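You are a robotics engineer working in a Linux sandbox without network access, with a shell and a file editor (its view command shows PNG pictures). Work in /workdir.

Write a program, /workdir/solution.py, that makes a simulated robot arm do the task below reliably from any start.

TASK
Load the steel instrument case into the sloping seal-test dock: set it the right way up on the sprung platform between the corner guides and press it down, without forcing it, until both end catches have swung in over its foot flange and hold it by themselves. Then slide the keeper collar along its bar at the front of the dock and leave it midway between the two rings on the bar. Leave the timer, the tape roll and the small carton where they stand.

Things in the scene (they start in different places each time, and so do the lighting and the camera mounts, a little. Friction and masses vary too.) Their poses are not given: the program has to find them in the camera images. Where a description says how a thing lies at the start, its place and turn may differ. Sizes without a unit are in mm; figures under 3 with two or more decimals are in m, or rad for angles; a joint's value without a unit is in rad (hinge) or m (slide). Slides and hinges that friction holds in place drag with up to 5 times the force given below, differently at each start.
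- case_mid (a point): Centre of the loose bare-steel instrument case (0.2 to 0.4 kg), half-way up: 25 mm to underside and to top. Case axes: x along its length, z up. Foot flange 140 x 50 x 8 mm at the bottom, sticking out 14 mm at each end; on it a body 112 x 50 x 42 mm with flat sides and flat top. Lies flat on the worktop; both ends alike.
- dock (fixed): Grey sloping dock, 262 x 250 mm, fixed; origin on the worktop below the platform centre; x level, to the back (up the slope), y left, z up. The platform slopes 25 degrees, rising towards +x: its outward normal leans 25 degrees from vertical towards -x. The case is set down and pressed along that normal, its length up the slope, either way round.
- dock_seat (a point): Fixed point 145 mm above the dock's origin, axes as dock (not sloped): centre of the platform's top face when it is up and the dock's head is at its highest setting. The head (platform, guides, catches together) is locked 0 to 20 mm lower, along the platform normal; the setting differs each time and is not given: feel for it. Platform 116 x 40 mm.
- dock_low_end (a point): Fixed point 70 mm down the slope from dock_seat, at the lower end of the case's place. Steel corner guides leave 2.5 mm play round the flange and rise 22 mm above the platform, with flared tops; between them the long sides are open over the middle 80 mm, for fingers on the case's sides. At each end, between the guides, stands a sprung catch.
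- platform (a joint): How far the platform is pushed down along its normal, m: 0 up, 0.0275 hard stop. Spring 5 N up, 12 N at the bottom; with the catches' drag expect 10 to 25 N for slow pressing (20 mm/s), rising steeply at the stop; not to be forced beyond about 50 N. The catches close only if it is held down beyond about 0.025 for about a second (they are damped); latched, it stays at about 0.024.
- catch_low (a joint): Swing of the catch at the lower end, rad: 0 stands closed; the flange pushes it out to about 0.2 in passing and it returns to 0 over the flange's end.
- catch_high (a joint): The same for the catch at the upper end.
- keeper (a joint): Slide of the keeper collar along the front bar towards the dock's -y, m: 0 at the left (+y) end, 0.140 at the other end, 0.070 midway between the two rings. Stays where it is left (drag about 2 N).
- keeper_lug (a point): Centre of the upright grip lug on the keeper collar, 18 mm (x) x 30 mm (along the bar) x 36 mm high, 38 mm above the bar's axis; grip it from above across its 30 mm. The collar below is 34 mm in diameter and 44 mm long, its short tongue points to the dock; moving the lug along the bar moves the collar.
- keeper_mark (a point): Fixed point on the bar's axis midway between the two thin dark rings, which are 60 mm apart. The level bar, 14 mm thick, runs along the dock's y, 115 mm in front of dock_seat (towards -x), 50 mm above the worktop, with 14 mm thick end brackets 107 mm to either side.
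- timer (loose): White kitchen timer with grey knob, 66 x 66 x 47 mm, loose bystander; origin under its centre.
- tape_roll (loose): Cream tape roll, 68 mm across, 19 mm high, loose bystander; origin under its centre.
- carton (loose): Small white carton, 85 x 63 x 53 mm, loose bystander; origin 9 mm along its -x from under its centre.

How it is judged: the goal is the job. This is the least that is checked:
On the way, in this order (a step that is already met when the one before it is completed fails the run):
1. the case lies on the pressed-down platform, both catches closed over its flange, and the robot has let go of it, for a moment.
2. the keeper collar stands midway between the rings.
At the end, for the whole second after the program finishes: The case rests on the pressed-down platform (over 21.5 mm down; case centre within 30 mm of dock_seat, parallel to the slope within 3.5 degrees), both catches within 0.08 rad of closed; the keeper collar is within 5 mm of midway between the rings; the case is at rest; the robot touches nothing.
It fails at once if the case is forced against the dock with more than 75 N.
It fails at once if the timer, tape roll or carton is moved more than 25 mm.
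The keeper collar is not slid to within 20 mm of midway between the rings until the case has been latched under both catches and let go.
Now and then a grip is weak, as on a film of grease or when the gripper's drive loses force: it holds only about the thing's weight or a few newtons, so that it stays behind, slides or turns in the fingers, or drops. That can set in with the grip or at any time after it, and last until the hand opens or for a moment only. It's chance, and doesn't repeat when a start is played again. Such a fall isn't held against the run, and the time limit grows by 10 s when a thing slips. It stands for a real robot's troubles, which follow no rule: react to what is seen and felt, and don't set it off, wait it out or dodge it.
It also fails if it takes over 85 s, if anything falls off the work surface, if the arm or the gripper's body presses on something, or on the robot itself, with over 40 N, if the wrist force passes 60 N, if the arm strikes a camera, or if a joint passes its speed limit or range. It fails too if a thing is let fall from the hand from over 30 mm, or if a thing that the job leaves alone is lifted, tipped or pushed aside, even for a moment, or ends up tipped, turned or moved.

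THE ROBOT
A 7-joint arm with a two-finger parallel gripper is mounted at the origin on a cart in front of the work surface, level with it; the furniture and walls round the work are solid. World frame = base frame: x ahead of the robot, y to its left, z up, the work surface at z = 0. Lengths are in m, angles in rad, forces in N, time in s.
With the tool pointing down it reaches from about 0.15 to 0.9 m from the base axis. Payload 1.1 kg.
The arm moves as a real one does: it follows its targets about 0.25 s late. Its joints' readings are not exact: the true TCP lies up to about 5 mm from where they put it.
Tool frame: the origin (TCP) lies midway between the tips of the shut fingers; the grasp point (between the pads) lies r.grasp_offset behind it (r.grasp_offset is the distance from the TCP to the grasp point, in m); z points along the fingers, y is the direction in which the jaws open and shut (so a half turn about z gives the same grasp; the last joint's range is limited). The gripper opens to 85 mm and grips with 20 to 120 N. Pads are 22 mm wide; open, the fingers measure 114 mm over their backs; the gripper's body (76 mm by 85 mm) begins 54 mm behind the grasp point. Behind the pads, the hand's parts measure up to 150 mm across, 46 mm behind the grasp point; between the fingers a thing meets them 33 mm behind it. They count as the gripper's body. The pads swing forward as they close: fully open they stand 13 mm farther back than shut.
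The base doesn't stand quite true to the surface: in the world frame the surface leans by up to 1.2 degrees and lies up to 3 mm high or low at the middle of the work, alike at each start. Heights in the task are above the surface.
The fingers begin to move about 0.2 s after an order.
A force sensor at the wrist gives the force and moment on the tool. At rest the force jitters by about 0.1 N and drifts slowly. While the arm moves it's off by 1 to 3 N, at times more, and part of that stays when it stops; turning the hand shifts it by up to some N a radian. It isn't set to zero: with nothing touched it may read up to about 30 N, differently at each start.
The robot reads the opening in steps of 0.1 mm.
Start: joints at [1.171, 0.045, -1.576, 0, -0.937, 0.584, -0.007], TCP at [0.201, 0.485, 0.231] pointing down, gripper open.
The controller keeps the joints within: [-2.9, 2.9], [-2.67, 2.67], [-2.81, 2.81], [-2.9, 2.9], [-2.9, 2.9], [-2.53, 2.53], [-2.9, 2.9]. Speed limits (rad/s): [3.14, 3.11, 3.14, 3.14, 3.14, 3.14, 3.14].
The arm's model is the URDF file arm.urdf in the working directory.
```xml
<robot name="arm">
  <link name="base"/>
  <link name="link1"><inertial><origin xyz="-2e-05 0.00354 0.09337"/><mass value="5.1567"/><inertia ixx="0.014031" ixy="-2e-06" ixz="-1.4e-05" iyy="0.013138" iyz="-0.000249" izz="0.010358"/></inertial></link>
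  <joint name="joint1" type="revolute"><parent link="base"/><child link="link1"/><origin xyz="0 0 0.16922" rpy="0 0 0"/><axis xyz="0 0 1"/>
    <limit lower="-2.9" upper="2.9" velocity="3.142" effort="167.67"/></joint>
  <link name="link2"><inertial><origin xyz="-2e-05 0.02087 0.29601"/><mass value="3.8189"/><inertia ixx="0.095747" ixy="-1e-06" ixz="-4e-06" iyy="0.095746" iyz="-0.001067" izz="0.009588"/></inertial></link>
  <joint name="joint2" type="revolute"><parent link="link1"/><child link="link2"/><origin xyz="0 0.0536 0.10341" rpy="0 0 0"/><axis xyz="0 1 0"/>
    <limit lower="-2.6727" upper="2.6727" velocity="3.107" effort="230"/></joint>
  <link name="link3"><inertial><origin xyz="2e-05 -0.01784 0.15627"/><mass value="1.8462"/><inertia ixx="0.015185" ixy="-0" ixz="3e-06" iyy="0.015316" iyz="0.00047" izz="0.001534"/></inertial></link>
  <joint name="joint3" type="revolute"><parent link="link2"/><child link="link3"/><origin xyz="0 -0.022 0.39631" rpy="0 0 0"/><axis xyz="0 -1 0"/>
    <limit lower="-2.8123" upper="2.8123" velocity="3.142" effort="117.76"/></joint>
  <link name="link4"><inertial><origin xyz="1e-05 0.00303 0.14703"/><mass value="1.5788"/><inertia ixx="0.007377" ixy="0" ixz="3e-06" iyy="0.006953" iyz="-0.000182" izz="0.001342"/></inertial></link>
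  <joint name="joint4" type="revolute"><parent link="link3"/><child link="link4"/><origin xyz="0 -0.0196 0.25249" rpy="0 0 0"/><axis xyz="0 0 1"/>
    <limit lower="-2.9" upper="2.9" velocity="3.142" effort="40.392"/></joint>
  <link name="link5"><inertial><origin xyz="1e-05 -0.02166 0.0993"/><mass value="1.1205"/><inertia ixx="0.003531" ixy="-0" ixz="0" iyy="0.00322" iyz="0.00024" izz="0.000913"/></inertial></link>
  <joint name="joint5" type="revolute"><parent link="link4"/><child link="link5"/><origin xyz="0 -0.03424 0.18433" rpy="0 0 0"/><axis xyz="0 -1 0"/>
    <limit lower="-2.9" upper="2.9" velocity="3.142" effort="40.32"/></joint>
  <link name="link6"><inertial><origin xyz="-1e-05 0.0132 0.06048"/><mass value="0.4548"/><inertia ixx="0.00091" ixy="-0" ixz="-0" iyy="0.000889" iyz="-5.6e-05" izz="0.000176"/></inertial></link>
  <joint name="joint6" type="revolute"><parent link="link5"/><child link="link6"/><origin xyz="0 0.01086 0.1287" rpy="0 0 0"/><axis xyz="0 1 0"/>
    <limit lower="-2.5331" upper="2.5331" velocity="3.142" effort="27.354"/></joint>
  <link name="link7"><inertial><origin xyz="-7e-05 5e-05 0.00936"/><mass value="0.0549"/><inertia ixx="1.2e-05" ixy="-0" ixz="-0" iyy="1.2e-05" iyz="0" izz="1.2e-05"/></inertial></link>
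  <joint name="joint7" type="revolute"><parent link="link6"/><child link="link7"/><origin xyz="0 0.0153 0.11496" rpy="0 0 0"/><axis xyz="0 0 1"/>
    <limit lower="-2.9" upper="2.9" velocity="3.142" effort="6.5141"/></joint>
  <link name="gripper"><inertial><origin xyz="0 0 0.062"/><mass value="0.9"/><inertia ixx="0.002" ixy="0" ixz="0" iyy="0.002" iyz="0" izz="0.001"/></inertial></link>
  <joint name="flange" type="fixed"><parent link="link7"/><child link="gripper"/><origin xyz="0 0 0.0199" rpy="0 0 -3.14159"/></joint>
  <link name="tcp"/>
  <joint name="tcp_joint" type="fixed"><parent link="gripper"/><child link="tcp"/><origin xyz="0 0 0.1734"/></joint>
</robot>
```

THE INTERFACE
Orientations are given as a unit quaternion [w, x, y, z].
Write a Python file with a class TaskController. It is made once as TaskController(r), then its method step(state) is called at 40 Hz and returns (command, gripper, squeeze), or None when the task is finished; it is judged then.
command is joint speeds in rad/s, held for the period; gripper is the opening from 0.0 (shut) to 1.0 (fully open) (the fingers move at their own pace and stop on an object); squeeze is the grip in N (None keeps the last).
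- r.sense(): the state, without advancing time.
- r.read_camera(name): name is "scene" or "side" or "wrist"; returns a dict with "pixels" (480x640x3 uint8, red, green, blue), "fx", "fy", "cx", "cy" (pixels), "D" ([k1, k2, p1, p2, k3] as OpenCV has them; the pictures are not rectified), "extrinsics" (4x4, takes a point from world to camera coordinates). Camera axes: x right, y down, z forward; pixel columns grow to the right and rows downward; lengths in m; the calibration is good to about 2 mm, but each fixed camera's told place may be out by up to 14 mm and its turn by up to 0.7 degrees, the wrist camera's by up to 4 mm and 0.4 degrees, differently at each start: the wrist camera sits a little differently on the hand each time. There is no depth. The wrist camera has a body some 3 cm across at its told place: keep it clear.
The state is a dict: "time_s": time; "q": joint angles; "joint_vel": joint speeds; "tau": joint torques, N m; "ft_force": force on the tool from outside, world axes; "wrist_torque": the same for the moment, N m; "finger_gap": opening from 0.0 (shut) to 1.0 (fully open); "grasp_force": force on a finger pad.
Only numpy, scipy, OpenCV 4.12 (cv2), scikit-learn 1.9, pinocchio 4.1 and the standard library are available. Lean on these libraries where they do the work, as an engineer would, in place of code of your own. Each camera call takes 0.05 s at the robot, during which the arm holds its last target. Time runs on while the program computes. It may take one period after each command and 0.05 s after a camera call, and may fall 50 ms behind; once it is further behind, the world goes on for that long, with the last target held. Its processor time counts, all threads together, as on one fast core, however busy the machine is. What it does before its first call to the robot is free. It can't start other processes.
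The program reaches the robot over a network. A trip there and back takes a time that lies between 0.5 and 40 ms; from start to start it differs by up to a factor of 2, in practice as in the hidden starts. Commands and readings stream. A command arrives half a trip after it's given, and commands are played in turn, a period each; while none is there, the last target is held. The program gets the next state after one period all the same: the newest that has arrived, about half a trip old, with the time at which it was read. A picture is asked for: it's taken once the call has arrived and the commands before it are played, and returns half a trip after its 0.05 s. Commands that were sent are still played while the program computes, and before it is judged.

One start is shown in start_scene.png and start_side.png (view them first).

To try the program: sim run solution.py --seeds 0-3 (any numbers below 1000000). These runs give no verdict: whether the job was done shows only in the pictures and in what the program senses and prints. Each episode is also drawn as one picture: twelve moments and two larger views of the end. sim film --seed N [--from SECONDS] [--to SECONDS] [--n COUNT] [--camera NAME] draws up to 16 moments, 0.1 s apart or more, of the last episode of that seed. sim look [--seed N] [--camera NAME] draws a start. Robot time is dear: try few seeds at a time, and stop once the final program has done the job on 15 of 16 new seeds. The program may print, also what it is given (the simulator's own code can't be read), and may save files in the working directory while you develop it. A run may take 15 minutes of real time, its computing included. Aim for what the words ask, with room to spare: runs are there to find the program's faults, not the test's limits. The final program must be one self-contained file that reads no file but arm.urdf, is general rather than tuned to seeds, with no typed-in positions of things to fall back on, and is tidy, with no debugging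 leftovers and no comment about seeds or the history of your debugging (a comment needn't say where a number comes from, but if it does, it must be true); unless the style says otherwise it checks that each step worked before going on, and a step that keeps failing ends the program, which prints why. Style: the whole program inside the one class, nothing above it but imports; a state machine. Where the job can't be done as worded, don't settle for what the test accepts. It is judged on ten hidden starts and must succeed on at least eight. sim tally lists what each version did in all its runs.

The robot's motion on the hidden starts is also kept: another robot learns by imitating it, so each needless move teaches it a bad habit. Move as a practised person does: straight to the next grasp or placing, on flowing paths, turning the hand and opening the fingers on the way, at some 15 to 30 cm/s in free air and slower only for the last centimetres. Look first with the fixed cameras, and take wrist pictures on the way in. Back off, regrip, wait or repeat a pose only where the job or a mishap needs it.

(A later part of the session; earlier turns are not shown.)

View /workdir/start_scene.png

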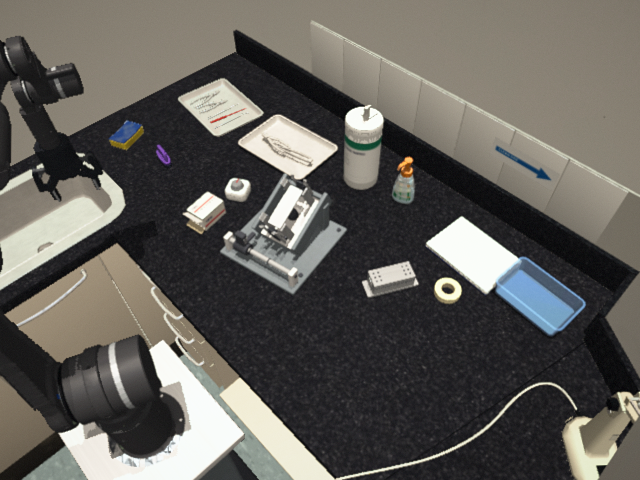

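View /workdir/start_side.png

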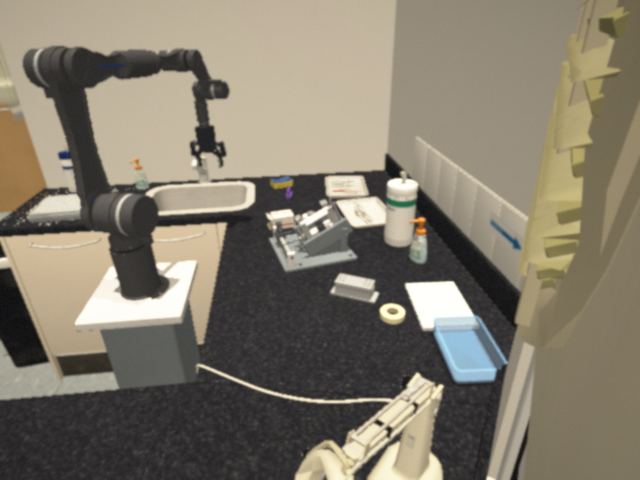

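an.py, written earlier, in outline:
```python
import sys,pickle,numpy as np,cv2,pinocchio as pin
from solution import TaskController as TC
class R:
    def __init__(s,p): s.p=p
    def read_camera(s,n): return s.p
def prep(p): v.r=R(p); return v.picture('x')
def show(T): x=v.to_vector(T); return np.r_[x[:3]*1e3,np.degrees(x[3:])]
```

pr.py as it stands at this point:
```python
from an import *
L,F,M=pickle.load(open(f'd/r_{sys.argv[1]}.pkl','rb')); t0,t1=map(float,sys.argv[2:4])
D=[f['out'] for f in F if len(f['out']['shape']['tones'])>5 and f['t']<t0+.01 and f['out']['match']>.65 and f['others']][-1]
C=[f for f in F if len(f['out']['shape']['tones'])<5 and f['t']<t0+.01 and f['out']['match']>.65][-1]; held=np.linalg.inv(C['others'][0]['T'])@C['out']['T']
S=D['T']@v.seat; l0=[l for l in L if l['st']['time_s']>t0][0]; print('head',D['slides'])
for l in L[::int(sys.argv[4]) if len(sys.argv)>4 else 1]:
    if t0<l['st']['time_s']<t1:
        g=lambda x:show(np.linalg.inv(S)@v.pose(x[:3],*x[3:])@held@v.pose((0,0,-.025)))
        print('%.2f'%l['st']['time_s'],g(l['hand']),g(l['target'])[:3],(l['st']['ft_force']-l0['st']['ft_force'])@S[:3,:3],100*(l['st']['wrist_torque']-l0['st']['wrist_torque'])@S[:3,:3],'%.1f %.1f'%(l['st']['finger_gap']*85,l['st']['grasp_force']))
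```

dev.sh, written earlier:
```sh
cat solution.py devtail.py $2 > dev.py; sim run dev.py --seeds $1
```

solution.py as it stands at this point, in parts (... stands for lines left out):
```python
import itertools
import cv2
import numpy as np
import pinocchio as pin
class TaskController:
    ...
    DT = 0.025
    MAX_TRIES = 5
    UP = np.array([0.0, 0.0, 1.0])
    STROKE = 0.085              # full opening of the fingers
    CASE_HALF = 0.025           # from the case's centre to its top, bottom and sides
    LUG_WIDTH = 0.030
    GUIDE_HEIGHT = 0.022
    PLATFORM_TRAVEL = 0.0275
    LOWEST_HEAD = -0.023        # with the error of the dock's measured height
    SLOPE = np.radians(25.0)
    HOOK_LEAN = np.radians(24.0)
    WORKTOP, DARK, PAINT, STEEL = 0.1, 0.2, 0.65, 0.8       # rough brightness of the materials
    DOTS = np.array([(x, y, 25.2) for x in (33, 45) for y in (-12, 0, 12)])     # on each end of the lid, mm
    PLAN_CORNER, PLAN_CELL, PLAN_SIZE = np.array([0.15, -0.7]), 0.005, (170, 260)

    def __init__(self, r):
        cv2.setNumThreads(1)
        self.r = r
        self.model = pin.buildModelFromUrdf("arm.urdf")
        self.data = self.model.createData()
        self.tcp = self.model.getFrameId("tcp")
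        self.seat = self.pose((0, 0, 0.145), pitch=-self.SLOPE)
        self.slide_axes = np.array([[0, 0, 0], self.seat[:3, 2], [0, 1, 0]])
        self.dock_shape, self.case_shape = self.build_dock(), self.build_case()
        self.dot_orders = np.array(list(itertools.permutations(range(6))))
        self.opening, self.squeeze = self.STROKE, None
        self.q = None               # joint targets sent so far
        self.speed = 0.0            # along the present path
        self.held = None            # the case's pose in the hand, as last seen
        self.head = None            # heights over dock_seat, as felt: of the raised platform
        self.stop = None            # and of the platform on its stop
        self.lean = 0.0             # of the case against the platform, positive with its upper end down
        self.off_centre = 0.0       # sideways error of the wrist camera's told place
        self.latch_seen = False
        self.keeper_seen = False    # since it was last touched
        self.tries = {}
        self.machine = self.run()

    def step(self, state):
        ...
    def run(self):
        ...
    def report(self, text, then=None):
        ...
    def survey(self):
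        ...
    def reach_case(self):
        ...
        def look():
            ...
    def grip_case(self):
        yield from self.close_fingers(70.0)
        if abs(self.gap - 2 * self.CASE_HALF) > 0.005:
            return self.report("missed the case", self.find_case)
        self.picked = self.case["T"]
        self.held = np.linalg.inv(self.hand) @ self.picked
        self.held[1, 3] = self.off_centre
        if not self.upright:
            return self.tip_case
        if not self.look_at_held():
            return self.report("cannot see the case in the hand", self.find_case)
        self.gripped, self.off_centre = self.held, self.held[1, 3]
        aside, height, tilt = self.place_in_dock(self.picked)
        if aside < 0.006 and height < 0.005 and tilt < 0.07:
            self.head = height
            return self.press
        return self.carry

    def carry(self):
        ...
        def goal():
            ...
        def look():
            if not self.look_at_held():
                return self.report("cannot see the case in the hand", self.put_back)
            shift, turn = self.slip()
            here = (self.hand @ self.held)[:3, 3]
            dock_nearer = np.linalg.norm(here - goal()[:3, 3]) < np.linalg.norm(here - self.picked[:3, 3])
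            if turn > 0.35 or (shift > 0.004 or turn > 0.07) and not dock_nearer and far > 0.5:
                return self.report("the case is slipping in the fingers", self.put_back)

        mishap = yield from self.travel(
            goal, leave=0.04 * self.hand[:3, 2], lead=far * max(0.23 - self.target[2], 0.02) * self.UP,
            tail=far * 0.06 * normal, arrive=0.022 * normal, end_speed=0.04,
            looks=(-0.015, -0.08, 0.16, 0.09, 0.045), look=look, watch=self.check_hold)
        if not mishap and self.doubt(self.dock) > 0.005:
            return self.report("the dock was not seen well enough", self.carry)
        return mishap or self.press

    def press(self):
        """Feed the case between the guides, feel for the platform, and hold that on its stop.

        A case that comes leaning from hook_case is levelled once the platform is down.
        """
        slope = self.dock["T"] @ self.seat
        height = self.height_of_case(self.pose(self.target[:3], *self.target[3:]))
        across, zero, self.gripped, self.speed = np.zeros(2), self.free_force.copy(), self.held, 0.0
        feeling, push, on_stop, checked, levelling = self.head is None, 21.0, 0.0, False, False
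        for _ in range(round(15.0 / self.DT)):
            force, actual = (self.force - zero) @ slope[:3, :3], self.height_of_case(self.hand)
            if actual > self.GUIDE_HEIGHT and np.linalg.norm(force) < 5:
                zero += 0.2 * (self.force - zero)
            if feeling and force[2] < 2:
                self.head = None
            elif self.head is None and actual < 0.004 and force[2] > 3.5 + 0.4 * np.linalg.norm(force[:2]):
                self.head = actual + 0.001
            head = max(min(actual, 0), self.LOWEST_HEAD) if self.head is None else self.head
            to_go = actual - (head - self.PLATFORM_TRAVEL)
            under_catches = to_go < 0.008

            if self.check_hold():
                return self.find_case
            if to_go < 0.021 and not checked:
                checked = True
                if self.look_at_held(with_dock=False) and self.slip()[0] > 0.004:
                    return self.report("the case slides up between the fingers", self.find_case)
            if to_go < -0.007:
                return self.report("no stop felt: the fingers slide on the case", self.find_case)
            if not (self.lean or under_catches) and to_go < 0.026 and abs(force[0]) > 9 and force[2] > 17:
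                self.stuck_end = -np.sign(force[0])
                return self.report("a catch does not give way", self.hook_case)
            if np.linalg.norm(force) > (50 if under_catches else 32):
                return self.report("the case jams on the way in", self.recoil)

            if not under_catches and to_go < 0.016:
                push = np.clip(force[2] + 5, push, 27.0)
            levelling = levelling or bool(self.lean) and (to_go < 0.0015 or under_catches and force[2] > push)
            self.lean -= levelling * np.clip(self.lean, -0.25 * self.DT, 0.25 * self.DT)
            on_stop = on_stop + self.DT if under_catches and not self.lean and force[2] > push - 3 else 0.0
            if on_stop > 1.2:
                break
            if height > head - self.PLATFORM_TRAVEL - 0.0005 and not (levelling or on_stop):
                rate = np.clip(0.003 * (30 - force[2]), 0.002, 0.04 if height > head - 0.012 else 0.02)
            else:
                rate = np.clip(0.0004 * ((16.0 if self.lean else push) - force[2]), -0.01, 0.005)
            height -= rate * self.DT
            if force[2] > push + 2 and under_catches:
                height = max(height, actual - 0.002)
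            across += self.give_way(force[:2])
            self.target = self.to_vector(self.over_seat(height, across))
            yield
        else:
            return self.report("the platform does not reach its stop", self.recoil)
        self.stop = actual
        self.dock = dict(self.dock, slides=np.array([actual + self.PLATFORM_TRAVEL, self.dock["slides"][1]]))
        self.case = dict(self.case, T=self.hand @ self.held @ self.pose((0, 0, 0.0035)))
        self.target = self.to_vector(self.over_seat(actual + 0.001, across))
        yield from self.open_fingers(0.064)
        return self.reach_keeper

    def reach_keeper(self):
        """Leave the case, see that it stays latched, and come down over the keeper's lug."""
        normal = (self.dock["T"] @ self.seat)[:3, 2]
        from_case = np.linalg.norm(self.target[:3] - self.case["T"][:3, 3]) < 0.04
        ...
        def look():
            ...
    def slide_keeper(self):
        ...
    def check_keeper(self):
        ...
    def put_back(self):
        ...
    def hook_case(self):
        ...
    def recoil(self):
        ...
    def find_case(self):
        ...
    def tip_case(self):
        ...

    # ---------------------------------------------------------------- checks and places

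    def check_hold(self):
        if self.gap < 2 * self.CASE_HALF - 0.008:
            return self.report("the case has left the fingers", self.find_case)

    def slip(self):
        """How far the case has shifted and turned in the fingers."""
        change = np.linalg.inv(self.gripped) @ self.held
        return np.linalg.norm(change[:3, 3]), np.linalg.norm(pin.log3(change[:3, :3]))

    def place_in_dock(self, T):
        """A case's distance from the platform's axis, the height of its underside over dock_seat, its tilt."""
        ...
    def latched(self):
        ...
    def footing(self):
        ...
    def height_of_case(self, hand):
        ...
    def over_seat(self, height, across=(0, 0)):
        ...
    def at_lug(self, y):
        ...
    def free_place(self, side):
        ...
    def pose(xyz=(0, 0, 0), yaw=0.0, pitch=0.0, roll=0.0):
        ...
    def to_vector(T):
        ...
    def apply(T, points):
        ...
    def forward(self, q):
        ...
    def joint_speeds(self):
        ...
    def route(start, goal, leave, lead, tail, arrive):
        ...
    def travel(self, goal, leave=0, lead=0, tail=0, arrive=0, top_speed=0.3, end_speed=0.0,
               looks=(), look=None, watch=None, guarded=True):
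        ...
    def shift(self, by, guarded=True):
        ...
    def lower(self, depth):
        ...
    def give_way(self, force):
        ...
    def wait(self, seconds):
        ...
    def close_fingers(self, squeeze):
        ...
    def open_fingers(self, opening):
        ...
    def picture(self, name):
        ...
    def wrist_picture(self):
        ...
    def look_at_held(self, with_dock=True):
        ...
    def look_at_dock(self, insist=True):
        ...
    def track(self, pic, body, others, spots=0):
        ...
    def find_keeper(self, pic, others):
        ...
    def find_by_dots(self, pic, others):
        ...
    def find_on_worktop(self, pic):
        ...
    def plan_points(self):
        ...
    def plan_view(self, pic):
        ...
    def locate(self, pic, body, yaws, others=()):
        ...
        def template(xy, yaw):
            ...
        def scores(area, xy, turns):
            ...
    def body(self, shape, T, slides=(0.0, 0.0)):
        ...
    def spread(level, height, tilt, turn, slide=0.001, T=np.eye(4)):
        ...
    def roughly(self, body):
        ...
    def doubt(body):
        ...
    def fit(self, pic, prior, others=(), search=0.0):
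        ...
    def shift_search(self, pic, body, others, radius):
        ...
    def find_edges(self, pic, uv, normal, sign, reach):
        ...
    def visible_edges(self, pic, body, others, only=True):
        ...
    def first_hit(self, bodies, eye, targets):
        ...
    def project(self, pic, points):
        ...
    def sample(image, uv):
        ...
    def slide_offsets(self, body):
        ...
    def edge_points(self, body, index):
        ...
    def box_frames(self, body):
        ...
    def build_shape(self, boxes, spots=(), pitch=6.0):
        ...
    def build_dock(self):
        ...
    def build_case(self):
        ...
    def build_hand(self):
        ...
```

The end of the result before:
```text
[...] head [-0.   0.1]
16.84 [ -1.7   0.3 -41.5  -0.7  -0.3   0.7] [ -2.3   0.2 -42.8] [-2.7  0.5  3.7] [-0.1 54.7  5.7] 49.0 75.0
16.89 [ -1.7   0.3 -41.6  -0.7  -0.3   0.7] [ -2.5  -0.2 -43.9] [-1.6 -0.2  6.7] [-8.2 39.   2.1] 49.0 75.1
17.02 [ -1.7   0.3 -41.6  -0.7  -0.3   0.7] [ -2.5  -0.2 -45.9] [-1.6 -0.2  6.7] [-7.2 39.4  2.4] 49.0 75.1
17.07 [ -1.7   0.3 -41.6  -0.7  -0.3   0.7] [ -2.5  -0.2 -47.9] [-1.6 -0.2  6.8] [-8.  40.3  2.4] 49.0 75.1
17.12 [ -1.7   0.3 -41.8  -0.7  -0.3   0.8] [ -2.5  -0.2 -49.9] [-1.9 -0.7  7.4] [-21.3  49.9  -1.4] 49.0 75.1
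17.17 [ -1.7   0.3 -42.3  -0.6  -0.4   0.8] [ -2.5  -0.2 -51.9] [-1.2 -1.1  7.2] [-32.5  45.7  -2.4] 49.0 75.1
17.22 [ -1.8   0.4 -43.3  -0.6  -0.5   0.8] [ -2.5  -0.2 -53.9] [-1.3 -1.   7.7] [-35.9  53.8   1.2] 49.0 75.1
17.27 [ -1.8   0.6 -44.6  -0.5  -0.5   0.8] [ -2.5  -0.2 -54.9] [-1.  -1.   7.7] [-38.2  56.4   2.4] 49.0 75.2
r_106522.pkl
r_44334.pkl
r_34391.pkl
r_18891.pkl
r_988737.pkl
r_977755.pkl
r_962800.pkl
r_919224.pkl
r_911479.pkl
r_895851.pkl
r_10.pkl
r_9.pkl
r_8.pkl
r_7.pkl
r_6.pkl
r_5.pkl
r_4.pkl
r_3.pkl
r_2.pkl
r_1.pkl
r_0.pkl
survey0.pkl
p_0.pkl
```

```bash
cd /workdir && cat > st.py <<'E'
from an import *
import glob
for n in sys.argv[1:]:
    try: L,F,M=pickle.load(open(f'd/r_{n}.pkl','rb'))
    except Exception as e: print(n,e); continue
    tp=[l['st']['time_s'] for l in L if l['tries'].get('press')]
    if not tp: continue
    t0=tp[0]
    isd=lambda f:len(f['out']['shape']['tones'])>5 and f['out']['match']>.65 and f['others'] and f['out']['edges']>=40
    D=[f for f in F if isd(f) and f['t']<t0+.01]; S=D[-1]['out']['T']@v.seat
    C=[f for f in F if len(f['out']['shape']['tones'])<5 and f['t']<t0+.01 and f['out']['match']>.65][-1]; held=np.linalg.inv(C['others'][0]['T'])@C['out']['T']
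    g=lambda x:(np.linalg.inv(S)@v.pose(x[:3],*x[3:])@held@v.pose((0,0,-.025)))[:3,3]*1e3
    P=[l for l in L if l['st']['time_s']>t0]
    l=[l for l in P if g(l['hand'])[2]<13][0]
    print(n,'hand-target',(g(l['hand'])-g(l['target']))[:2],'prev',[ (np.linalg.inv(S)@f['out']['T']@v.seat)[:3,3]*1e3 for f in D[-3:-1]])
    # fresh fits of the later pictures
    for f in [f for f in F if isd(f) and f['t']>t0][:2]:
        p=f['pic']; p['grey']=cv2.cvtColor(p['pixels'],cv2.COLOR_RGB2GRAY); p['log']=cv2.log(cv2.GaussianBlur(p['grey'].astype(np.float32),(5,5),0.8)+40)
        b=v.fit(p,v.roughly(f['out']),f['others'])
        print('    t%.1f'%f['t'],(np.linalg.inv(S)@f['out']['T']@v.seat)[:3,3]*1e3,'fresh',(np.linalg.inv(S)@b['T']@v.seat)[:3,3]*1e3)
    for f in [f for f in F if len(f['out']['shape']['tones'])<5 and f['t']>t0 and f['out']['match']>.65][:3]:
        print('    case t%.1f'%f['t'],(np.linalg.inv(S)@f['out']['T'])[:3,3]*1e3)
E
python st.py 106522 44334 34391 988737 977755 962800 919224 10 9 8 7 6 5 2>&1
```

```text
106522 hand-target [0.8 0.8] prev [array([ 1.1,  1.4, -1.1]), array([ 1.1,  0.4, -0.1])]
    t15.4 [-1.6 -0.8  0.3] fresh [-1.8 -1.   0.2]
    t15.5 [-1.8 -0.8  0.3] fresh [-1.8 -0.9  0.2]
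    case t11.5 [ 2.9 -0.3 35.7]
    case t15.4 [ -0.5  -0.4 -18. ]
    case t15.4 [-6.7 -0.4 17.4]
44334 hand-target [0.8 0.7] prev [array([ 2. , -0.3,  1.1]), array([0.8, 0.1, 0.8])]
    t15.4 [-0.6 -0.2  0.6] fresh [-0.6 -0.4  0.8]
    t16.1 [-2.  -2.   0.9] fresh [-2.3 -1.7  0.8]
    case t10.3 [ 4.8 -0.2 38.1]
    case t15.4 [ 1.2 -0.3 -4. ]
    case t16.1 [-0.3 -2.2 -5. ]
34391 hand-target [0.9 0.6] prev [array([-3.3, -8.3, -6.3]), array([-1.1,  2.7, -0.3])]
    t13.5 [ 0.1 -1.6  2.2] fresh [ 1.2 -2.9  3.1]
    t14.2 [-1.5 -4.9  1.5] fresh [-0.8 -4.4  0. ]
    case t10.3 [ 0.5 -0.9 -3.7]
    case t14.2 [ -1.7  -1.9 -18.4]
    case t17.6 [  1.9  -3.4 -18.4]
988737 hand-target [1.  0.6] prev [array([-4. , -6.2, -7.4]), array([0.9, 0.2, 2.4])]
    t15.0 [-0.2 -1.  -0.1] fresh [ 0.5 -1.1 -0.2]
    t15.1 [-0.  -1.1 -0.2] fresh [ 0.8 -1.2 -0.2]
    case t13.6 [-1.1  0.7  4.4]
    case t15.0 [-79.7   0.8   4.9]
    case t15.0 [-75.7   0.5  59.3]
977755 hand-target [ 0.6 -0.6] prev [array([ 1.2, -0.5,  0.2]), array([ 0.4, -0.1,  0. ])]
    t9.3 [-0.3  0.   0.1] fresh [-0.3 -0.   0.2]
    t10.9 [ 0.5 -0.2  0.5] fresh [0.7 0.1 0.6]
    case t10.9 [  -3.2  501.2 -141.9]
    case t10.9 [-255.5  126.6  -14.9]
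    case t11.5 [-258.7  109.4  -12.5]
962800 hand-target [1.  0.8] prev [array([ 1.5, -0.3, -0.6]), array([ 0.6, -0.2, -0.2])]
    t15.8 [-0.4  0.2  0. ] fresh [-0.5  0.2  0.1]
    t16.5 [-0.4 -1.2  0.6] fresh [-0.7 -0.8  0.7]
    case t12.5 [1.  0.4 7. ]
    case t15.8 [  1.3   0.4 -10.6]
    case t16.5 [  1.4  -1.  -10.4]
919224 hand-target [0.8 0.8] prev [array([ 1. , -0.2, -0.5]), array([ 0.5, -0.1, -0.1])]
    t23.1 [-0.2 -0.2 -0.1] fresh [-0.2 -0.2 -0.1]
    t23.8 [-0.3 -1.6 -0.5] fresh [-0.6 -1.2 -0.5]
    case t16.1 [-2.5 -0.3 12.1]
    case t18.3 [ 4.2 -0.1 38. ]
    case t23.1 [ 0.1 -0.2 -4.7]
10 hand-target [0.8 0.9] prev [array([ 3.2, -1.1,  3. ]), array([0.7, 0.4, 0.6])]
    t8.5 [-0.2 -0.2  0.1] fresh [-0.2 -0.3  0.1]
    t10.8 [-0.2 -1.7  1.3] fresh [-0.4 -1.4  1.4]
    case t8.5 [-2.1 -0.3 12.8]
    case t10.8 [ 4.5 -0.5 39.7]
    case t15.8 [ 0.4 -2.3 -3.7]
9 hand-target [1.5 0.1] prev [array([ 1.5,  1.2, -0.6]), array([ 0.6,  0.4, -0.1])]
    t9.6 [-0.2  0.   0.2] fresh [-0.3 -0.   0.3]
    t12.9 [-0.3  0.   1. ] fresh [-0.3 -0.   1.1]
    case t9.6 [0.2 0.9 4.9]
    case t12.9 [  0.5   0.9 -12.5]
    case t13.6 [ -0.3  -1.  -13.5]
8 hand-target [ 0.9 -0.6] prev [array([1.8, 1.1, 0.8]), array([0.2, 0.5, 0.3])]
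    t8.6 [-0.3  0.   0.2] fresh [-0.4  0.   0.3]
    t11.9 [-0.5  0.   1.2] fresh [-0.5 -0.   1.3]
    case t8.6 [ 0.9 -0.2  1.9]
    case t11.9 [  1.3   0.7 -14. ]
    case t12.6 [  0.7  -0.5 -15.1]
7 hand-target [1.3 0.8] prev [array([ 1. ,  0.4, -0.8]), array([ 0.1, -0. , -0.2])]
    t9.1 [ 0.2  0.  -0.3] fresh [ 0.2  0.  -0.3]
    t13.4 [ 0.2  0.  -0.2] fresh [ 0.2  0.  -0.2]
    case t9.1 [0.7 0.3 1.1]
    case t13.4 [  1.1   0.5 -20.6]
    case t14.1 [  0.9  -0.4 -21. ]
6 hand-target [0.8 0.5] prev [array([1.5, 0.1, 0.2]), array([ 0.7,  0.2, -0.1])]
    t9.1 [-0.4 -0.1 -0. ] fresh [-0.4 -0.3  0. ]
    t12.4 [-0.3 -0.2 -0. ] fresh [-0.2 -0.3  0. ]
    case t9.1 [ 0.9  0.6 14.5]
    case t12.4 [ 0.3  0.9 -1.9]
    case t13.0 [-0.5 -0.6 -2.5]
5 hand-target [1.  0.4] prev [array([3.2, 0.1, 1. ]), array([0.7, 0.2, 0. ])]
    t9.9 [-0.2 -0.4 -0.3] fresh [-0.2 -0.5 -0.3]
    t13.2 [-0.2 -0.5 -0.2] fresh [-0.2 -0.5 -0.2]
    case t9.9 [1.1 0.1 7.8]
    case t13.2 [ 1.2  0.1 -9.5]
    case t13.9 [  1.3  -1.  -10.2]
```

```bash
cd /workdir && cp solution.py v_before107.py && python - <<'E'
s=open('solution.py').read()
a=s.index('    def press(self):'); b=s.index('        self.stop = actual\n')
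new='''    def press(self):
        """Feed the case between the guides, feel for the platform, and hold that on its stop.

        A case that comes leaning from hook_case is levelled once the platform is down.
        """
        axes = (self.dock["T"] @ self.seat)[:3, :3]
        height = self.height_of_case(self.pose(self.target[:3], *self.target[3:]))
        across, zero, self.gripped, self.speed = np.zeros(2), self.free_force.copy(), self.held, 0.0
        from_above, aimed, checked, levelling = self.head is None, False, False, False
        push, on_stop, resisted = 21.0, 0.0, 0.0
        for _ in range(round(15.0 / self.DT)):
            force, actual = (self.force - zero) @ axes, self.height_of_case(self.hand)
            if actual > self.GUIDE_HEIGHT and np.linalg.norm(force) < 5:
                zero += 0.2 * (self.force - zero)
            if from_above and not aimed and actual < self.GUIDE_HEIGHT + 0.007:
                aimed, across = True, (self.target[:3] - self.hand[:3, 3]) @ axes[:, :2]
                self.look_at_held()
            head = self.feel_platform(force, actual, from_above)
            to_go = actual - (head - self.PLATFORM_TRAVEL)
            under_catches, overdue = to_go < 0.008, to_go < -0.006

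            if self.check_hold():
                return self.find_case
            if overdue or to_go < 0.021 and not checked:
                checked = True
                if self.look_at_held(with_dock=False) and self.slip()[0] > 0.004:
                    return self.abandon_press("the case slides up between the fingers", self.find_case)
            if overdue:
                if head < self.LOWEST_HEAD:
                    return self.abandon_press("no stop felt", self.find_case)
                self.head = head + to_go
            stuck = not (self.lean or under_catches) and to_go < 0.026 and abs(force[0]) > 9 and force[2] > 17
            resisted = resisted + self.DT if stuck else 0.0
            if resisted > 0.12:
                self.stuck_end = -np.sign(force[0])
                return self.report("a catch does not give way", self.hook_case)
            if np.linalg.norm(force) > (50 if under_catches or stuck else 32):
                return self.abandon_press("the case jams on the way in", self.recoil)

            if not under_catches and to_go < 0.016:
                push = np.clip(force[2] + 5, push, 27.0)
            levelling = levelling or bool(self.lean) and (to_go < 0.0015 or under_catches and force[2] > push)
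            self.lean -= levelling * np.clip(self.lean, -0.25 * self.DT, 0.25 * self.DT)
            on_stop = on_stop + self.DT if under_catches and not self.lean and force[2] > push - 3 else 0.0
            if on_stop > 1.2:
                break
            if height > head - self.PLATFORM_TRAVEL - 0.0005 and not (levelling or on_stop):
                rate = np.clip(0.003 * (30 - force[2]), 0.002, 0.04 if height > head - 0.012 else 0.02)
            else:
                rate = np.clip(0.0004 * ((16.0 if self.lean else push) - force[2]), -0.01, 0.005)
            height = max(height, actual) if stuck else height - rate * self.DT
            if force[2] > push + 2 and under_catches:
                height = max(height, actual - 0.002)
            across += self.give_way(force[:2])
            self.target = self.to_vector(self.over_seat(height, across))
            yield
        else:
            return self.abandon_press("the platform does not reach its stop", self.recoil)
'''
s=s[:a]+new+s[b:]
s=s.replace('''    def slip(self):
''','''    def feel_platform(self, force, height, from_above):
        """The raised platform's height as far as it is known. A touch that fades again was not the platform."""
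        support = force[2] - 0.4 * np.linalg.norm(force[:2])
        if from_above and support < 2 and height > self.LOWEST_HEAD:
            self.head = None
        elif self.head is None and height < 0.004 and support > 3.5:
            self.head = max(height + 0.001, self.LOWEST_HEAD)
        elif self.lean and force[2] < 2 and height > self.LOWEST_HEAD:
            self.head = min(self.head, height + 0.002)
        return np.clip(height, self.LOWEST_HEAD, 0) if self.head is None else self.head

    def abandon_press(self, why, then):
        """Stop pressing. A case that may be under the catches is let go and never pulled."""
        self.target = self.to_vector(self.hand)
        return self.report(why, then if self.height_of_case(self.hand) > self.LOWEST_HEAD else self.find_case)

    def slip(self):
''')
s=s.replace('''            self.head = height
            return self.press
''','''            held_down = self.head is not None and height < min(self.head - 0.012, -0.019)
            self.head = height + held_down * self.LATCHED_DEPTH
            return self.press
''')
s=s.replace('''    PLATFORM_TRAVEL = 0.0275
''','''    PLATFORM_TRAVEL = 0.0275
    LATCHED_DEPTH = 0.024
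''')
s=s.replace("looks=(-0.015, -0.08, 0.16, 0.09, 0.045)","looks=(-0.015, -0.08, 0.16, 0.065)")
s=s.replace('''        self.latch_seen = False
        self.keeper_seen''','''        self.latch_seen = False
        self.keeper_seen''')
open('solution.py','w').write(s)
E
grep -n "self.stop\|self.head" solution.py; awk 'length>120' solution.py
```

```text
51:        self.head = None            # heights over dock_seat, as felt: of the raised platform
52:        self.stop = None            # and of the platform on its stop
145:            held_down = self.head is not None and height < min(self.head - 0.012, -0.019)
146:            self.head = height + held_down * self.LATCHED_DEPTH
154:        self.head = None
184:        from_above, aimed, checked, levelling = self.head is None, False, False, False
206:                self.head = head + to_go
234:        self.stop = actual
316:        start, clear = self.height_of_case(self.hand), self.head + 0.005
381:            self.head = None
382:        elif self.head is None and height < 0.004 and support > 3.5:
383:            self.head = max(height + 0.001, self.LOWEST_HEAD)
385:            self.head = min(self.head, height + 0.002)
386:        return np.clip(height, self.LOWEST_HEAD, 0) if self.head is None else self.head
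406:        return self.stop is not None and aside < 0.01 and abs(height - self.stop - 0.0035) < 0.008 and tilt < 0.075
```

```bash
cd /workdir && python - <<'E'
s=open('solution.py').read()
old=s[s.index("        if aside < 0.006 and height < 0.005 and tilt < 0.07:\n"):s.index("            self.head = height + held_down")]
s=s.replace(old,'''        held_down = self.head is not None and aside < 0.015 and height < min(self.head - 0.012, -0.019)
        if held_down or aside < 0.006 and height < 0.005 and tilt < 0.07:
''')
open('solution.py','w').write(s)
E
sed -n 132,150p solution.py; bash dev.sh 107-107; bash dev.sh 2-2
```

```text
        yield from self.close_fingers(70.0)
        if abs(self.gap - 2 * self.CASE_HALF) > 0.005:
            return self.report("missed the case", self.find_case)
        self.picked = self.case["T"]
        self.held = np.linalg.inv(self.hand) @ self.picked
        self.held[1, 3] = self.off_centre
        if not self.upright:
            return self.tip_case
        if not self.look_at_held():
            return self.report("cannot see the case in the hand", self.find_case)
        self.gripped, self.off_centre = self.held, self.held[1, 3]
        aside, height, tilt = self.place_in_dock(self.picked)
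        held_down = self.head is not None and aside < 0.015 and height < min(self.head - 0.012, -0.019)
        if held_down or aside < 0.006 and height < 0.005 and tilt < 0.07:
            self.head = height + held_down * self.LATCHED_DEPTH
            return self.press
        return self.carry

    def carry(self):
seed 107: ran (18.22 s)
  peaks (forces smoothed over 0.04 s; joint_speed as a share of its limit): {'wrist_N': 26.86, 'joint_speed': 0.3}
  printed:
    head -17.1 keeper 59.2 dock [ 0.565 -0.046  0.003 -0.199  0.012  0.014]
     16.8 s  done: case latched, keeper seen -0.9 mm off
    log 127016
seed 107 drawn, picture: /workdir/pics/film_36_107.png
1 run
seed 2: ran (20.99 s)
  peaks (forces smoothed over 0.04 s; joint_speed as a share of its limit): {'wrist_N': 42.68, 'joint_speed': 0.34}
  printed:
    head -5.6 keeper 57.5 dock [ 0.602  0.052  0.004 -0.141  0.004  0.014]
      8.6 s  a catch does not give way
    head -5.6 keeper 57.5 dock [ 0.601  0.052  0.003 -0.14   0.004  0.015]
     19.6 s  done: case latched, keeper seen -0.6 mm off
    log 131315
seed 2 drawn, picture: /workdir/pics/film_37_2.png
1 run
```

```bash
cd /workdir && python pr.py 131315 7.5 9.2 2; python pr.py 127016 8.3 11.0 3
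```

```text
head [-0.   0.1]
7.53 [ 1.3  1.2 19.2  0.  -0.3 -0.1] [-1.2  0.5  8.1] [0. 0. 0.] [0. 0. 0.] 48.9 75.6
7.58 [ 0.9  1.3 17.6  0.1 -0.3 -0.1] [-1.2  0.5  6.1] [-0.1 -0.1  0. ] [ 1.5  0.1 -0.3] 48.9 75.6
7.62 [ 0.7  1.3 15.8  0.1 -0.2 -0.1] [-1.2  0.5  4.1] [-0.3 -0.2 -0. ] [ 2.8 -0.5  0.1] 48.9 75.6
7.67 [ 0.6  1.  13.9  0.2 -0.2 -0.1] [-1.2  0.5  2.1] [-0.1 -0.3 -0.1] [ 1.5 -0.7 -0.6] 48.9 75.6
7.72 [ 0.4  0.7 11.9  0.2 -0.2 -0.1] [-1.2  0.5  0.1] [-0.6 -0.4 -0.6] [ 0.1 -0.9 -0.2] 48.9 75.6
7.78 [ 0.3  0.6  9.9  0.2 -0.2 -0.1] [-1.2  0.5 -1.9] [-0.8  0.1 -0.2] [ 0.5 -1.1  0.6] 48.9 75.6
7.83 [ 0.1  0.6  7.9  0.1 -0.1 -0.1] [-1.2  0.5 -3.9] [-0.6 -0.5  0.2] [ 0.7 -0.   0.6] 48.9 75.6
7.88 [-0.   0.6  5.8  0.1 -0.1 -0. ] [-1.2  0.5 -5.9] [-0.5 -0.5  0. ] [0.2 0.5 0.6] 48.9 75.6
7.92 [-0.1  0.6  3.8  0.1 -0.1 -0. ] [-1.2  0.5 -7.9] [-0.5 -0.3  0.1] [ 1.8  0.4 -0.8] 48.9 75.6
7.97 [-0.2  0.5  1.8  0.  -0.1 -0. ] [-1.2  0.5 -9.9] [-0.5 -0.3  0.2] [ 1.1 -0.5  0.2] 48.9 75.6
8.03 [-0.2  0.5 -0.2  0.  -0.1 -0. ] [ -1.2   0.5 -11.9] [-0.4 -0.2  0.1] [-0.  -0.4  0.6] 48.9 75.6
8.07 [-0.2  0.6 -2.2  0.  -0.1 -0. ] [ -1.2   0.5 -13.9] [-0.5  0.1  0.4] [ 0.1 -0.3  0. ] 48.9 75.6
8.12 [-0.2  0.6 -4.2  0.  -0.1  0. ] [ -1.2   0.5 -15.9] [-0.   0.   0.2] [ 1.4 -0.6  1. ] 48.9 75.6
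8.18 [-0.3  0.6 -6.2  0.  -0.1  0. ] [ -1.2   0.5 -17.9] [-1.2 -0.8  5.2] [-1.6 20.   0.6] 48.9 76.1
8.22 [-0.3  0.6 -8.   0.  -0.1  0. ] [ -1.2   0.5 -19.4] [-1.5 -1.1  7.2] [-7.6 21.2  1.5] 48.9 76.1
8.28 [-0.7  0.6 -9.6  0.   0.  -0. ] [ -1.2   0.5 -20.4] [-5.1 -0.  13.4] [14.7 63.5 -2. ] 48.9 76.8
8.32 [ -1.5   0.4 -11.4   0.    0.1  -0. ] [ -1.2   0.5 -21.4] [-7.5  0.  16.6] [13.9 88.8 -1.8] 48.9 77.3
8.38 [ -2.4   0.3 -13.1   0.    0.3  -0.1] [ -1.1   0.4 -22.6] [-9.9  0.1 19.6] [ 16.2 108.5  -2.3] 48.9 77.6
8.49 [ -3.2   0.3 -16.1  -0.    0.4  -0.1] [ -1.3   0.4 -15.6] [-12.6  -1.7  38.2] [-12.7 117.  -12.8] 48.9 79.9
8.54 [ -3.3   0.3 -16.7  -0.    0.4  -0.1] [ -1.4   0.4 -15.6] [-13.9  -1.8  43.9] [-20.6 125.2 -11.4] 48.9 80.5
8.59 [ -3.3   0.3 -16.8  -0.    0.4  -0.1] [  0.2  -0.1 -15.6] [-13.8  -2.   29.8] [-23.9 124.4  -7.7] 48.7 99.1
8.64 [ -3.2   0.3 -17.   -0.    0.4  -0.1] [  0.2  -0.1 -13.2] [-10.8  -2.9  24.8] [-37.8  92.2  -2.6] 48.7 99.1
8.69 [ -3.3   0.3 -17.   -0.    0.4  -0.1] [  0.2  -0.1 -10.6] [-10.3  -2.7  22.9] [-37.8  84.7  -0.1] 48.7 99.4
8.74 [ -3.2   0.3 -17.   -0.    0.4  -0.1] [ 0.2 -0.1 -7.8] [-10.4  -2.3  23. ] [-30.6  89.   -0.2] 48.7 99.4
8.79 [ -3.2   0.3 -17.   -0.    0.4  -0.1] [ 0.2 -0.1 -4.9] [-11.2  -0.3  23.9] [ 11.7 101.4  -0.7] 48.7 99.5
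8.84 [ -3.2   0.3 -16.9   0.    0.4  -0.1] [ 0.1 -0.1 -1.8] [-8.  -0.9 17.5] [ -3.8  42.4 -16.6] 48.7 100.3
8.89 [ -3.3   0.3 -16.3   0.    0.5  -0.1] [ 0.1 -0.1  1.4] [-6.1 -0.2 12.2] [ 12.8  -4.7 -22.9] 48.7 101.2
8.94 [ -3.2   0.3 -14.7   0.    0.8  -0. ] [-0.  -0.1  3.3] [-5.1  0.1  9.6] [ 16.5  -7.  -19.6] 48.7 101.6
8.99 [ -3.1   0.2 -12.3   0.1   1.3  -0. ] [-0.1 -0.1  4.4] [-4.1  0.1  7.1] [17.6 15.3 -6. ] 48.6 102.1
9.04 [-2.5  0.1 -9.1  0.1  1.8 -0. ] [-0.3 -0.1  5.6] [-2.4 -0.5  4.9] [5.2 3.9 0.7] 48.6 102.4
9.09 [-1.4  0.  -5.7  0.1  2.3 -0. ] [-0.5 -0.1  6.8] [-1.7 -0.6  4.2] [ 7.3 -2.1  2.1] 48.6 102.5
9.14 [-0.5 -0.1 -2.5  0.1  3.  -0. ] [-0.7 -0.1  8.2] [-0.9 -0.7  3.4] [ 5.2 -8.4  0.5] 48.6 102.6
9.19 [ 0.3 -0.1 -0.1  0.   3.9 -0. ] [-1.  -0.1  9.6] [-0.1  0.2 -0.4] [ 0.5 -8.7 -0.7] 48.6 103.3
head [-0.   0.1]
8.34 [ 0.7 -0.3 29.  -0.   0.  -0. ] [-2.3 -0.6 16.4] [-0.6  0.  -0.7] [ 0.  -0.3  0. ] 49.0 73.5
8.48 [ 0.8  0.2 22.7  0.  -0.   0. ] [-2.3 -0.6 13.4] [ 0.6 -0.3 -0.3] [ 0.3 -1.4 -0.7] 49.0 73.5
8.56 [ 0.5  0.5 20.2  0.  -0.1  0. ] [-2.3 -0.6 10.4] [ 0.4 -0.1 -0.6] [-1.2 -1.2  0.9] 49.0 73.5
8.63 [-0.2  0.6 18.1  0.1 -0.1  0.1] [-2.3 -0.6  7.4] [ 0.   0.2 -0.2] [-0.6  1.1 -0.1] 49.0 73.5
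8.71 [-0.7  0.5 15.7  0.1 -0.2  0.1] [-2.2 -0.6  4.4] [ 0.3 -0.1  0.4] [-0.3  1.6  0.4] 49.0 73.5
8.78 [-1.   0.3 13.   0.  -0.2  0.1] [-2.2 -0.5  1.4] [ 0.1 -0.2 -0.3] [-1.3  0.7 -0.2] 49.0 73.5
8.86 [-1.1 -0.  10.1  0.  -0.2  0.1] [-2.2 -0.5 -1.6] [ 0.4 -0.1  0. ] [-1.   0.1 -0.2] 49.0 73.5
8.93 [-1.2 -0.3  7.1 -0.  -0.2  0.1] [-2.2 -0.5 -4.6] [ 0.1  0.1 -0.2] [-0.6  0.8  1.4] 49.0 73.5
9.01 [-1.3 -0.4  4.  -0.  -0.2  0.1] [-2.2 -0.5 -7.6] [-0.  -0.2  0.1] [-0.9  0.4 -0.1] 49.0 73.5
9.08 [-1.3 -0.4  1.  -0.  -0.2  0.1] [ -2.2  -0.5 -10.6] [-0.  -0.2 -0.1] [-1.1  0.2 -0.6] 49.0 73.5
9.16 [-1.4 -0.4 -2.  -0.  -0.2  0.1] [ -2.2  -0.5 -13.6] [-0.4  0.  -0.5] [-0.7 -0.3 -0.4] 49.0 73.5
9.23 [-1.4 -0.3 -5.  -0.  -0.2  0.1] [ -2.1  -0.5 -16.6] [-0.1  0.2 -0.3] [-1.4 -0.1  0.4] 49.0 73.5
9.31 [-1.4 -0.2 -8.  -0.  -0.2  0.1] [ -2.1  -0.5 -19.6] [-0.1  0.1 -0.4] [-1.4 -0.3 -0.7] 49.0 73.5
9.38 [ -1.4  -0.1 -10.9  -0.   -0.2   0.2] [ -2.1  -0.5 -22.6] [-0.1  0.1  0. ] [-0.2  0.1  0.1] 49.0 73.5
9.46 [ -1.4   0.  -14.   -0.1  -0.2   0.2] [ -2.1  -0.4 -25.6] [ 0.2 -0.  -0. ] [-0.4  0.1 -1. ] 49.0 73.5
9.53 [ -1.4  -0.  -17.   -0.1  -0.2   0.2] [ -2.1  -0.4 -28.6] [-0.   0.3 -0.3] [-0.4 -0.7  0.7] 49.0 73.5
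9.61 [ -1.7  -0.2 -19.9  -0.1  -0.2   0.1] [ -2.1  -0.4 -31.6] [-1.3 -0.2  4.4] [ 9.5 -9.2  1. ] 49.0 74.0
9.68 [ -1.4  -0.2 -22.6  -0.1  -0.2   0.1] [ -2.1  -0.4 -33.6] [-1.9 -0.3  6.9] [ 2.7  7.4 -0.1] 49.0 73.9
9.76 [ -0.6  -0.2 -25.3  -0.1  -0.3   0.1] [ -2.1  -0.4 -35.1] [-1.5 -0.4  7.8] [3.6 3.7 0.5] 49.0 74.1
9.90 [ -0.2  -0.2 -30.1  -0.   -0.3   0.1] [ -1.9  -0.3 -36.9] [-1.6 -0.5  9.6] [ 5.  -0.7 -1.1] 49.0 74.3
9.97 [ -0.2  -0.1 -31.9  -0.   -0.3   0.1] [ -1.9  -0.3 -38.4] [-1.4 -0.2 10.1] [4.3 2.9 0.3] 49.0 74.3
10.05 [ -0.1  -0.1 -33.3  -0.1  -0.3   0.2] [ -1.9  -0.2 -39.9] [-1.6  0.  10.6] [10.8  8.2  1.3] 49.0 74.4
10.12 [ -0.   -0.1 -34.7  -0.1  -0.4   0.2] [ -1.9  -0.2 -41.4] [-1.7  0.   9.7] [16.4 12.6  3.3] 49.0 74.5
10.20 [  0.   -0.1 -36.2  -0.1  -0.4   0.2] [ -1.8  -0.2 -42.9] [-0.8 -0.1  8.1] [12.   7.8  3.3] 49.0 74.3
10.28 [  0.1  -0.1 -37.7  -0.1  -0.5   0.2] [ -1.8  -0.2 -44.4] [-0.8 -0.3  8.9] [10.1  5.1  3.5] 49.0 74.3
10.35 [  0.   -0.1 -39.3  -0.1  -0.5   0.2] [ -1.8  -0.2 -45.9] [-0.3 -0.5  9.1] [3.4 0.3 2.9] 49.0 74.3
10.43 [  0.   -0.1 -40.9  -0.1  -0.5   0.2] [ -1.8  -0.2 -47.4] [-0.2 -1.   9.6] [-2.9 -4.8  2.7] 49.0 74.3
10.50 [ -0.   -0.1 -42.4  -0.1  -0.5   0.2] [ -1.8  -0.2 -48.5] [-0.1 -0.5  9.6] [-0.4 -6.   0.4] 49.0 74.4
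10.57 [  0.   -0.  -43.9  -0.1  -0.5   0.2] [ -1.8  -0.2 -48.8] [-0.3 -0.6 10.2] [ 3.5 -3.6  1.3] 49.0 74.5
10.65 [  0.   -0.1 -45.3  -0.1  -0.5   0.2] [ -1.8  -0.2 -49.1] [-0.2 -1.1 10.1] [-0.6 -5.3  0.2] 49.0 74.5
10.72 [  0.   -0.1 -46.4  -0.1  -0.5   0.2] [ -1.8  -0.2 -49.4] [ 0.3 -0.8 10.5] [-0.3 -5.   1.1] 49.0 74.4
10.80 [  0.   -0.  -47.2  -0.1  -0.5   0.2] [ -1.8  -0.2 -49.7] [ 0.  -0.8 10.7] [-0.4 -4.3  1.7] 49.0 74.4
10.88 [  0.   -0.1 -47.3  -0.1  -0.5   0.2] [ -1.8  -0.2 -49.3] [-1.5 -0.9 25.6] [10.9 22.6  1. ] 49.0 76.1
10.95 [  0.1  -0.1 -47.3  -0.1  -0.5   0.2] [ -1.8  -0.2 -49.2] [-2.2 -1.  26.5] [ 9.3 33.8  2.6] 49.0 76.1
```

```bash
cd /workdir && python - <<'E'
s=open('solution.py').read()
s=s.replace("if overdue or to_go < 0.021 and not checked:","if overdue or to_go < 0.021 and not checked and abs(force[0]) < 5:")
old='''            height = max(height, actual) if stuck else height - rate * self.DT
            if force[2] > push + 2 and under_catches:
                height = max(height, actual - 0.002)
'''
new='''            # The arm trails its target, so the harder the case pushes back, the less the target may run ahead.
            height -= rate * self.DT * (not stuck)
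            if stuck:
                height = max(height, actual)
            elif under_catches and force[2] > push + 2:
                height = max(height, actual - 0.002)
            elif not under_catches and force[2] + abs(force[0]) > 15:
                height = max(height, actual - 0.004)
'''
assert old in s
s=s.replace(old,new)
s=s.replace('''            height -= rate * self.DT * (not stuck)
            if stuck:
                height = max(height, actual)
            elif under_catches and force[2] > push + 2:''','''            height = max(height, actual) if stuck else height - rate * self.DT
            if under_catches and force[2] > push + 2:''')
open('solution.py','w').write(s)
E
bash dev.sh 2-2; cat e.py
```

```text
seed 2: ran (20.95 s)
  peaks (forces smoothed over 0.04 s; joint_speed as a share of its limit): {'wrist_N': 23.57, 'joint_speed': 0.34}
  printed:
    head -5.6 keeper 57.5 dock [ 0.602  0.052  0.004 -0.141  0.004  0.014]
      8.5 s  a catch does not give way
    head -5.6 keeper 57.5 dock [ 0.601  0.052  0.003 -0.14   0.004  0.015]
     19.6 s  done: case latched, keeper seen -0.6 mm off
    log 137199
seed 2 drawn, picture: /workdir/pics/film_38_2.png
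1 run

Base2=TaskController
class TaskController(Base2):
    cut=False
    def step(s,st):
        out=Base2.step(s,st); T=s.tries
        if not out: return out
        shut=s.opening==0
        if shut and T.get('grip_case')==1 and 'carry' in T and not hasattr(s,'t1'): s.t1=st['time_s']
        if shut and T.get('grip_case')==1 and 'carry' in T and st['time_s']<s.t1+.75: return out[0],0.6,out[2]
        if shut and T.get('press')==1 and s.held is not None and s.height_of_case(s.hand)<s.dock['slides'][0]+.008: return out[0],0.6,out[2]
        if shut and T.get('slide_keeper')==1 and s.gap<.0305 or shut and T.get('slide_keeper')==1 and s.cut: s.cut=True; return out[0],0.55,out[2]
        return out
    def press(s):
        g=Base2.press(s)
        try:
            while True:
                next(g)
                if s.tries['press']==2 and s.height_of_case(s.hand)<s.dock['slides'][0]-.015:
                    print('emulated short press'); s.case=dict(s.case,T=s.hand@s.held@s.pose((0,0,-.009))); s.target=s.to_vector(s.hand); yield from s.open_fingers(.064); return s.reach_keeper
                yield
        except StopIteration as e: return e.value
```

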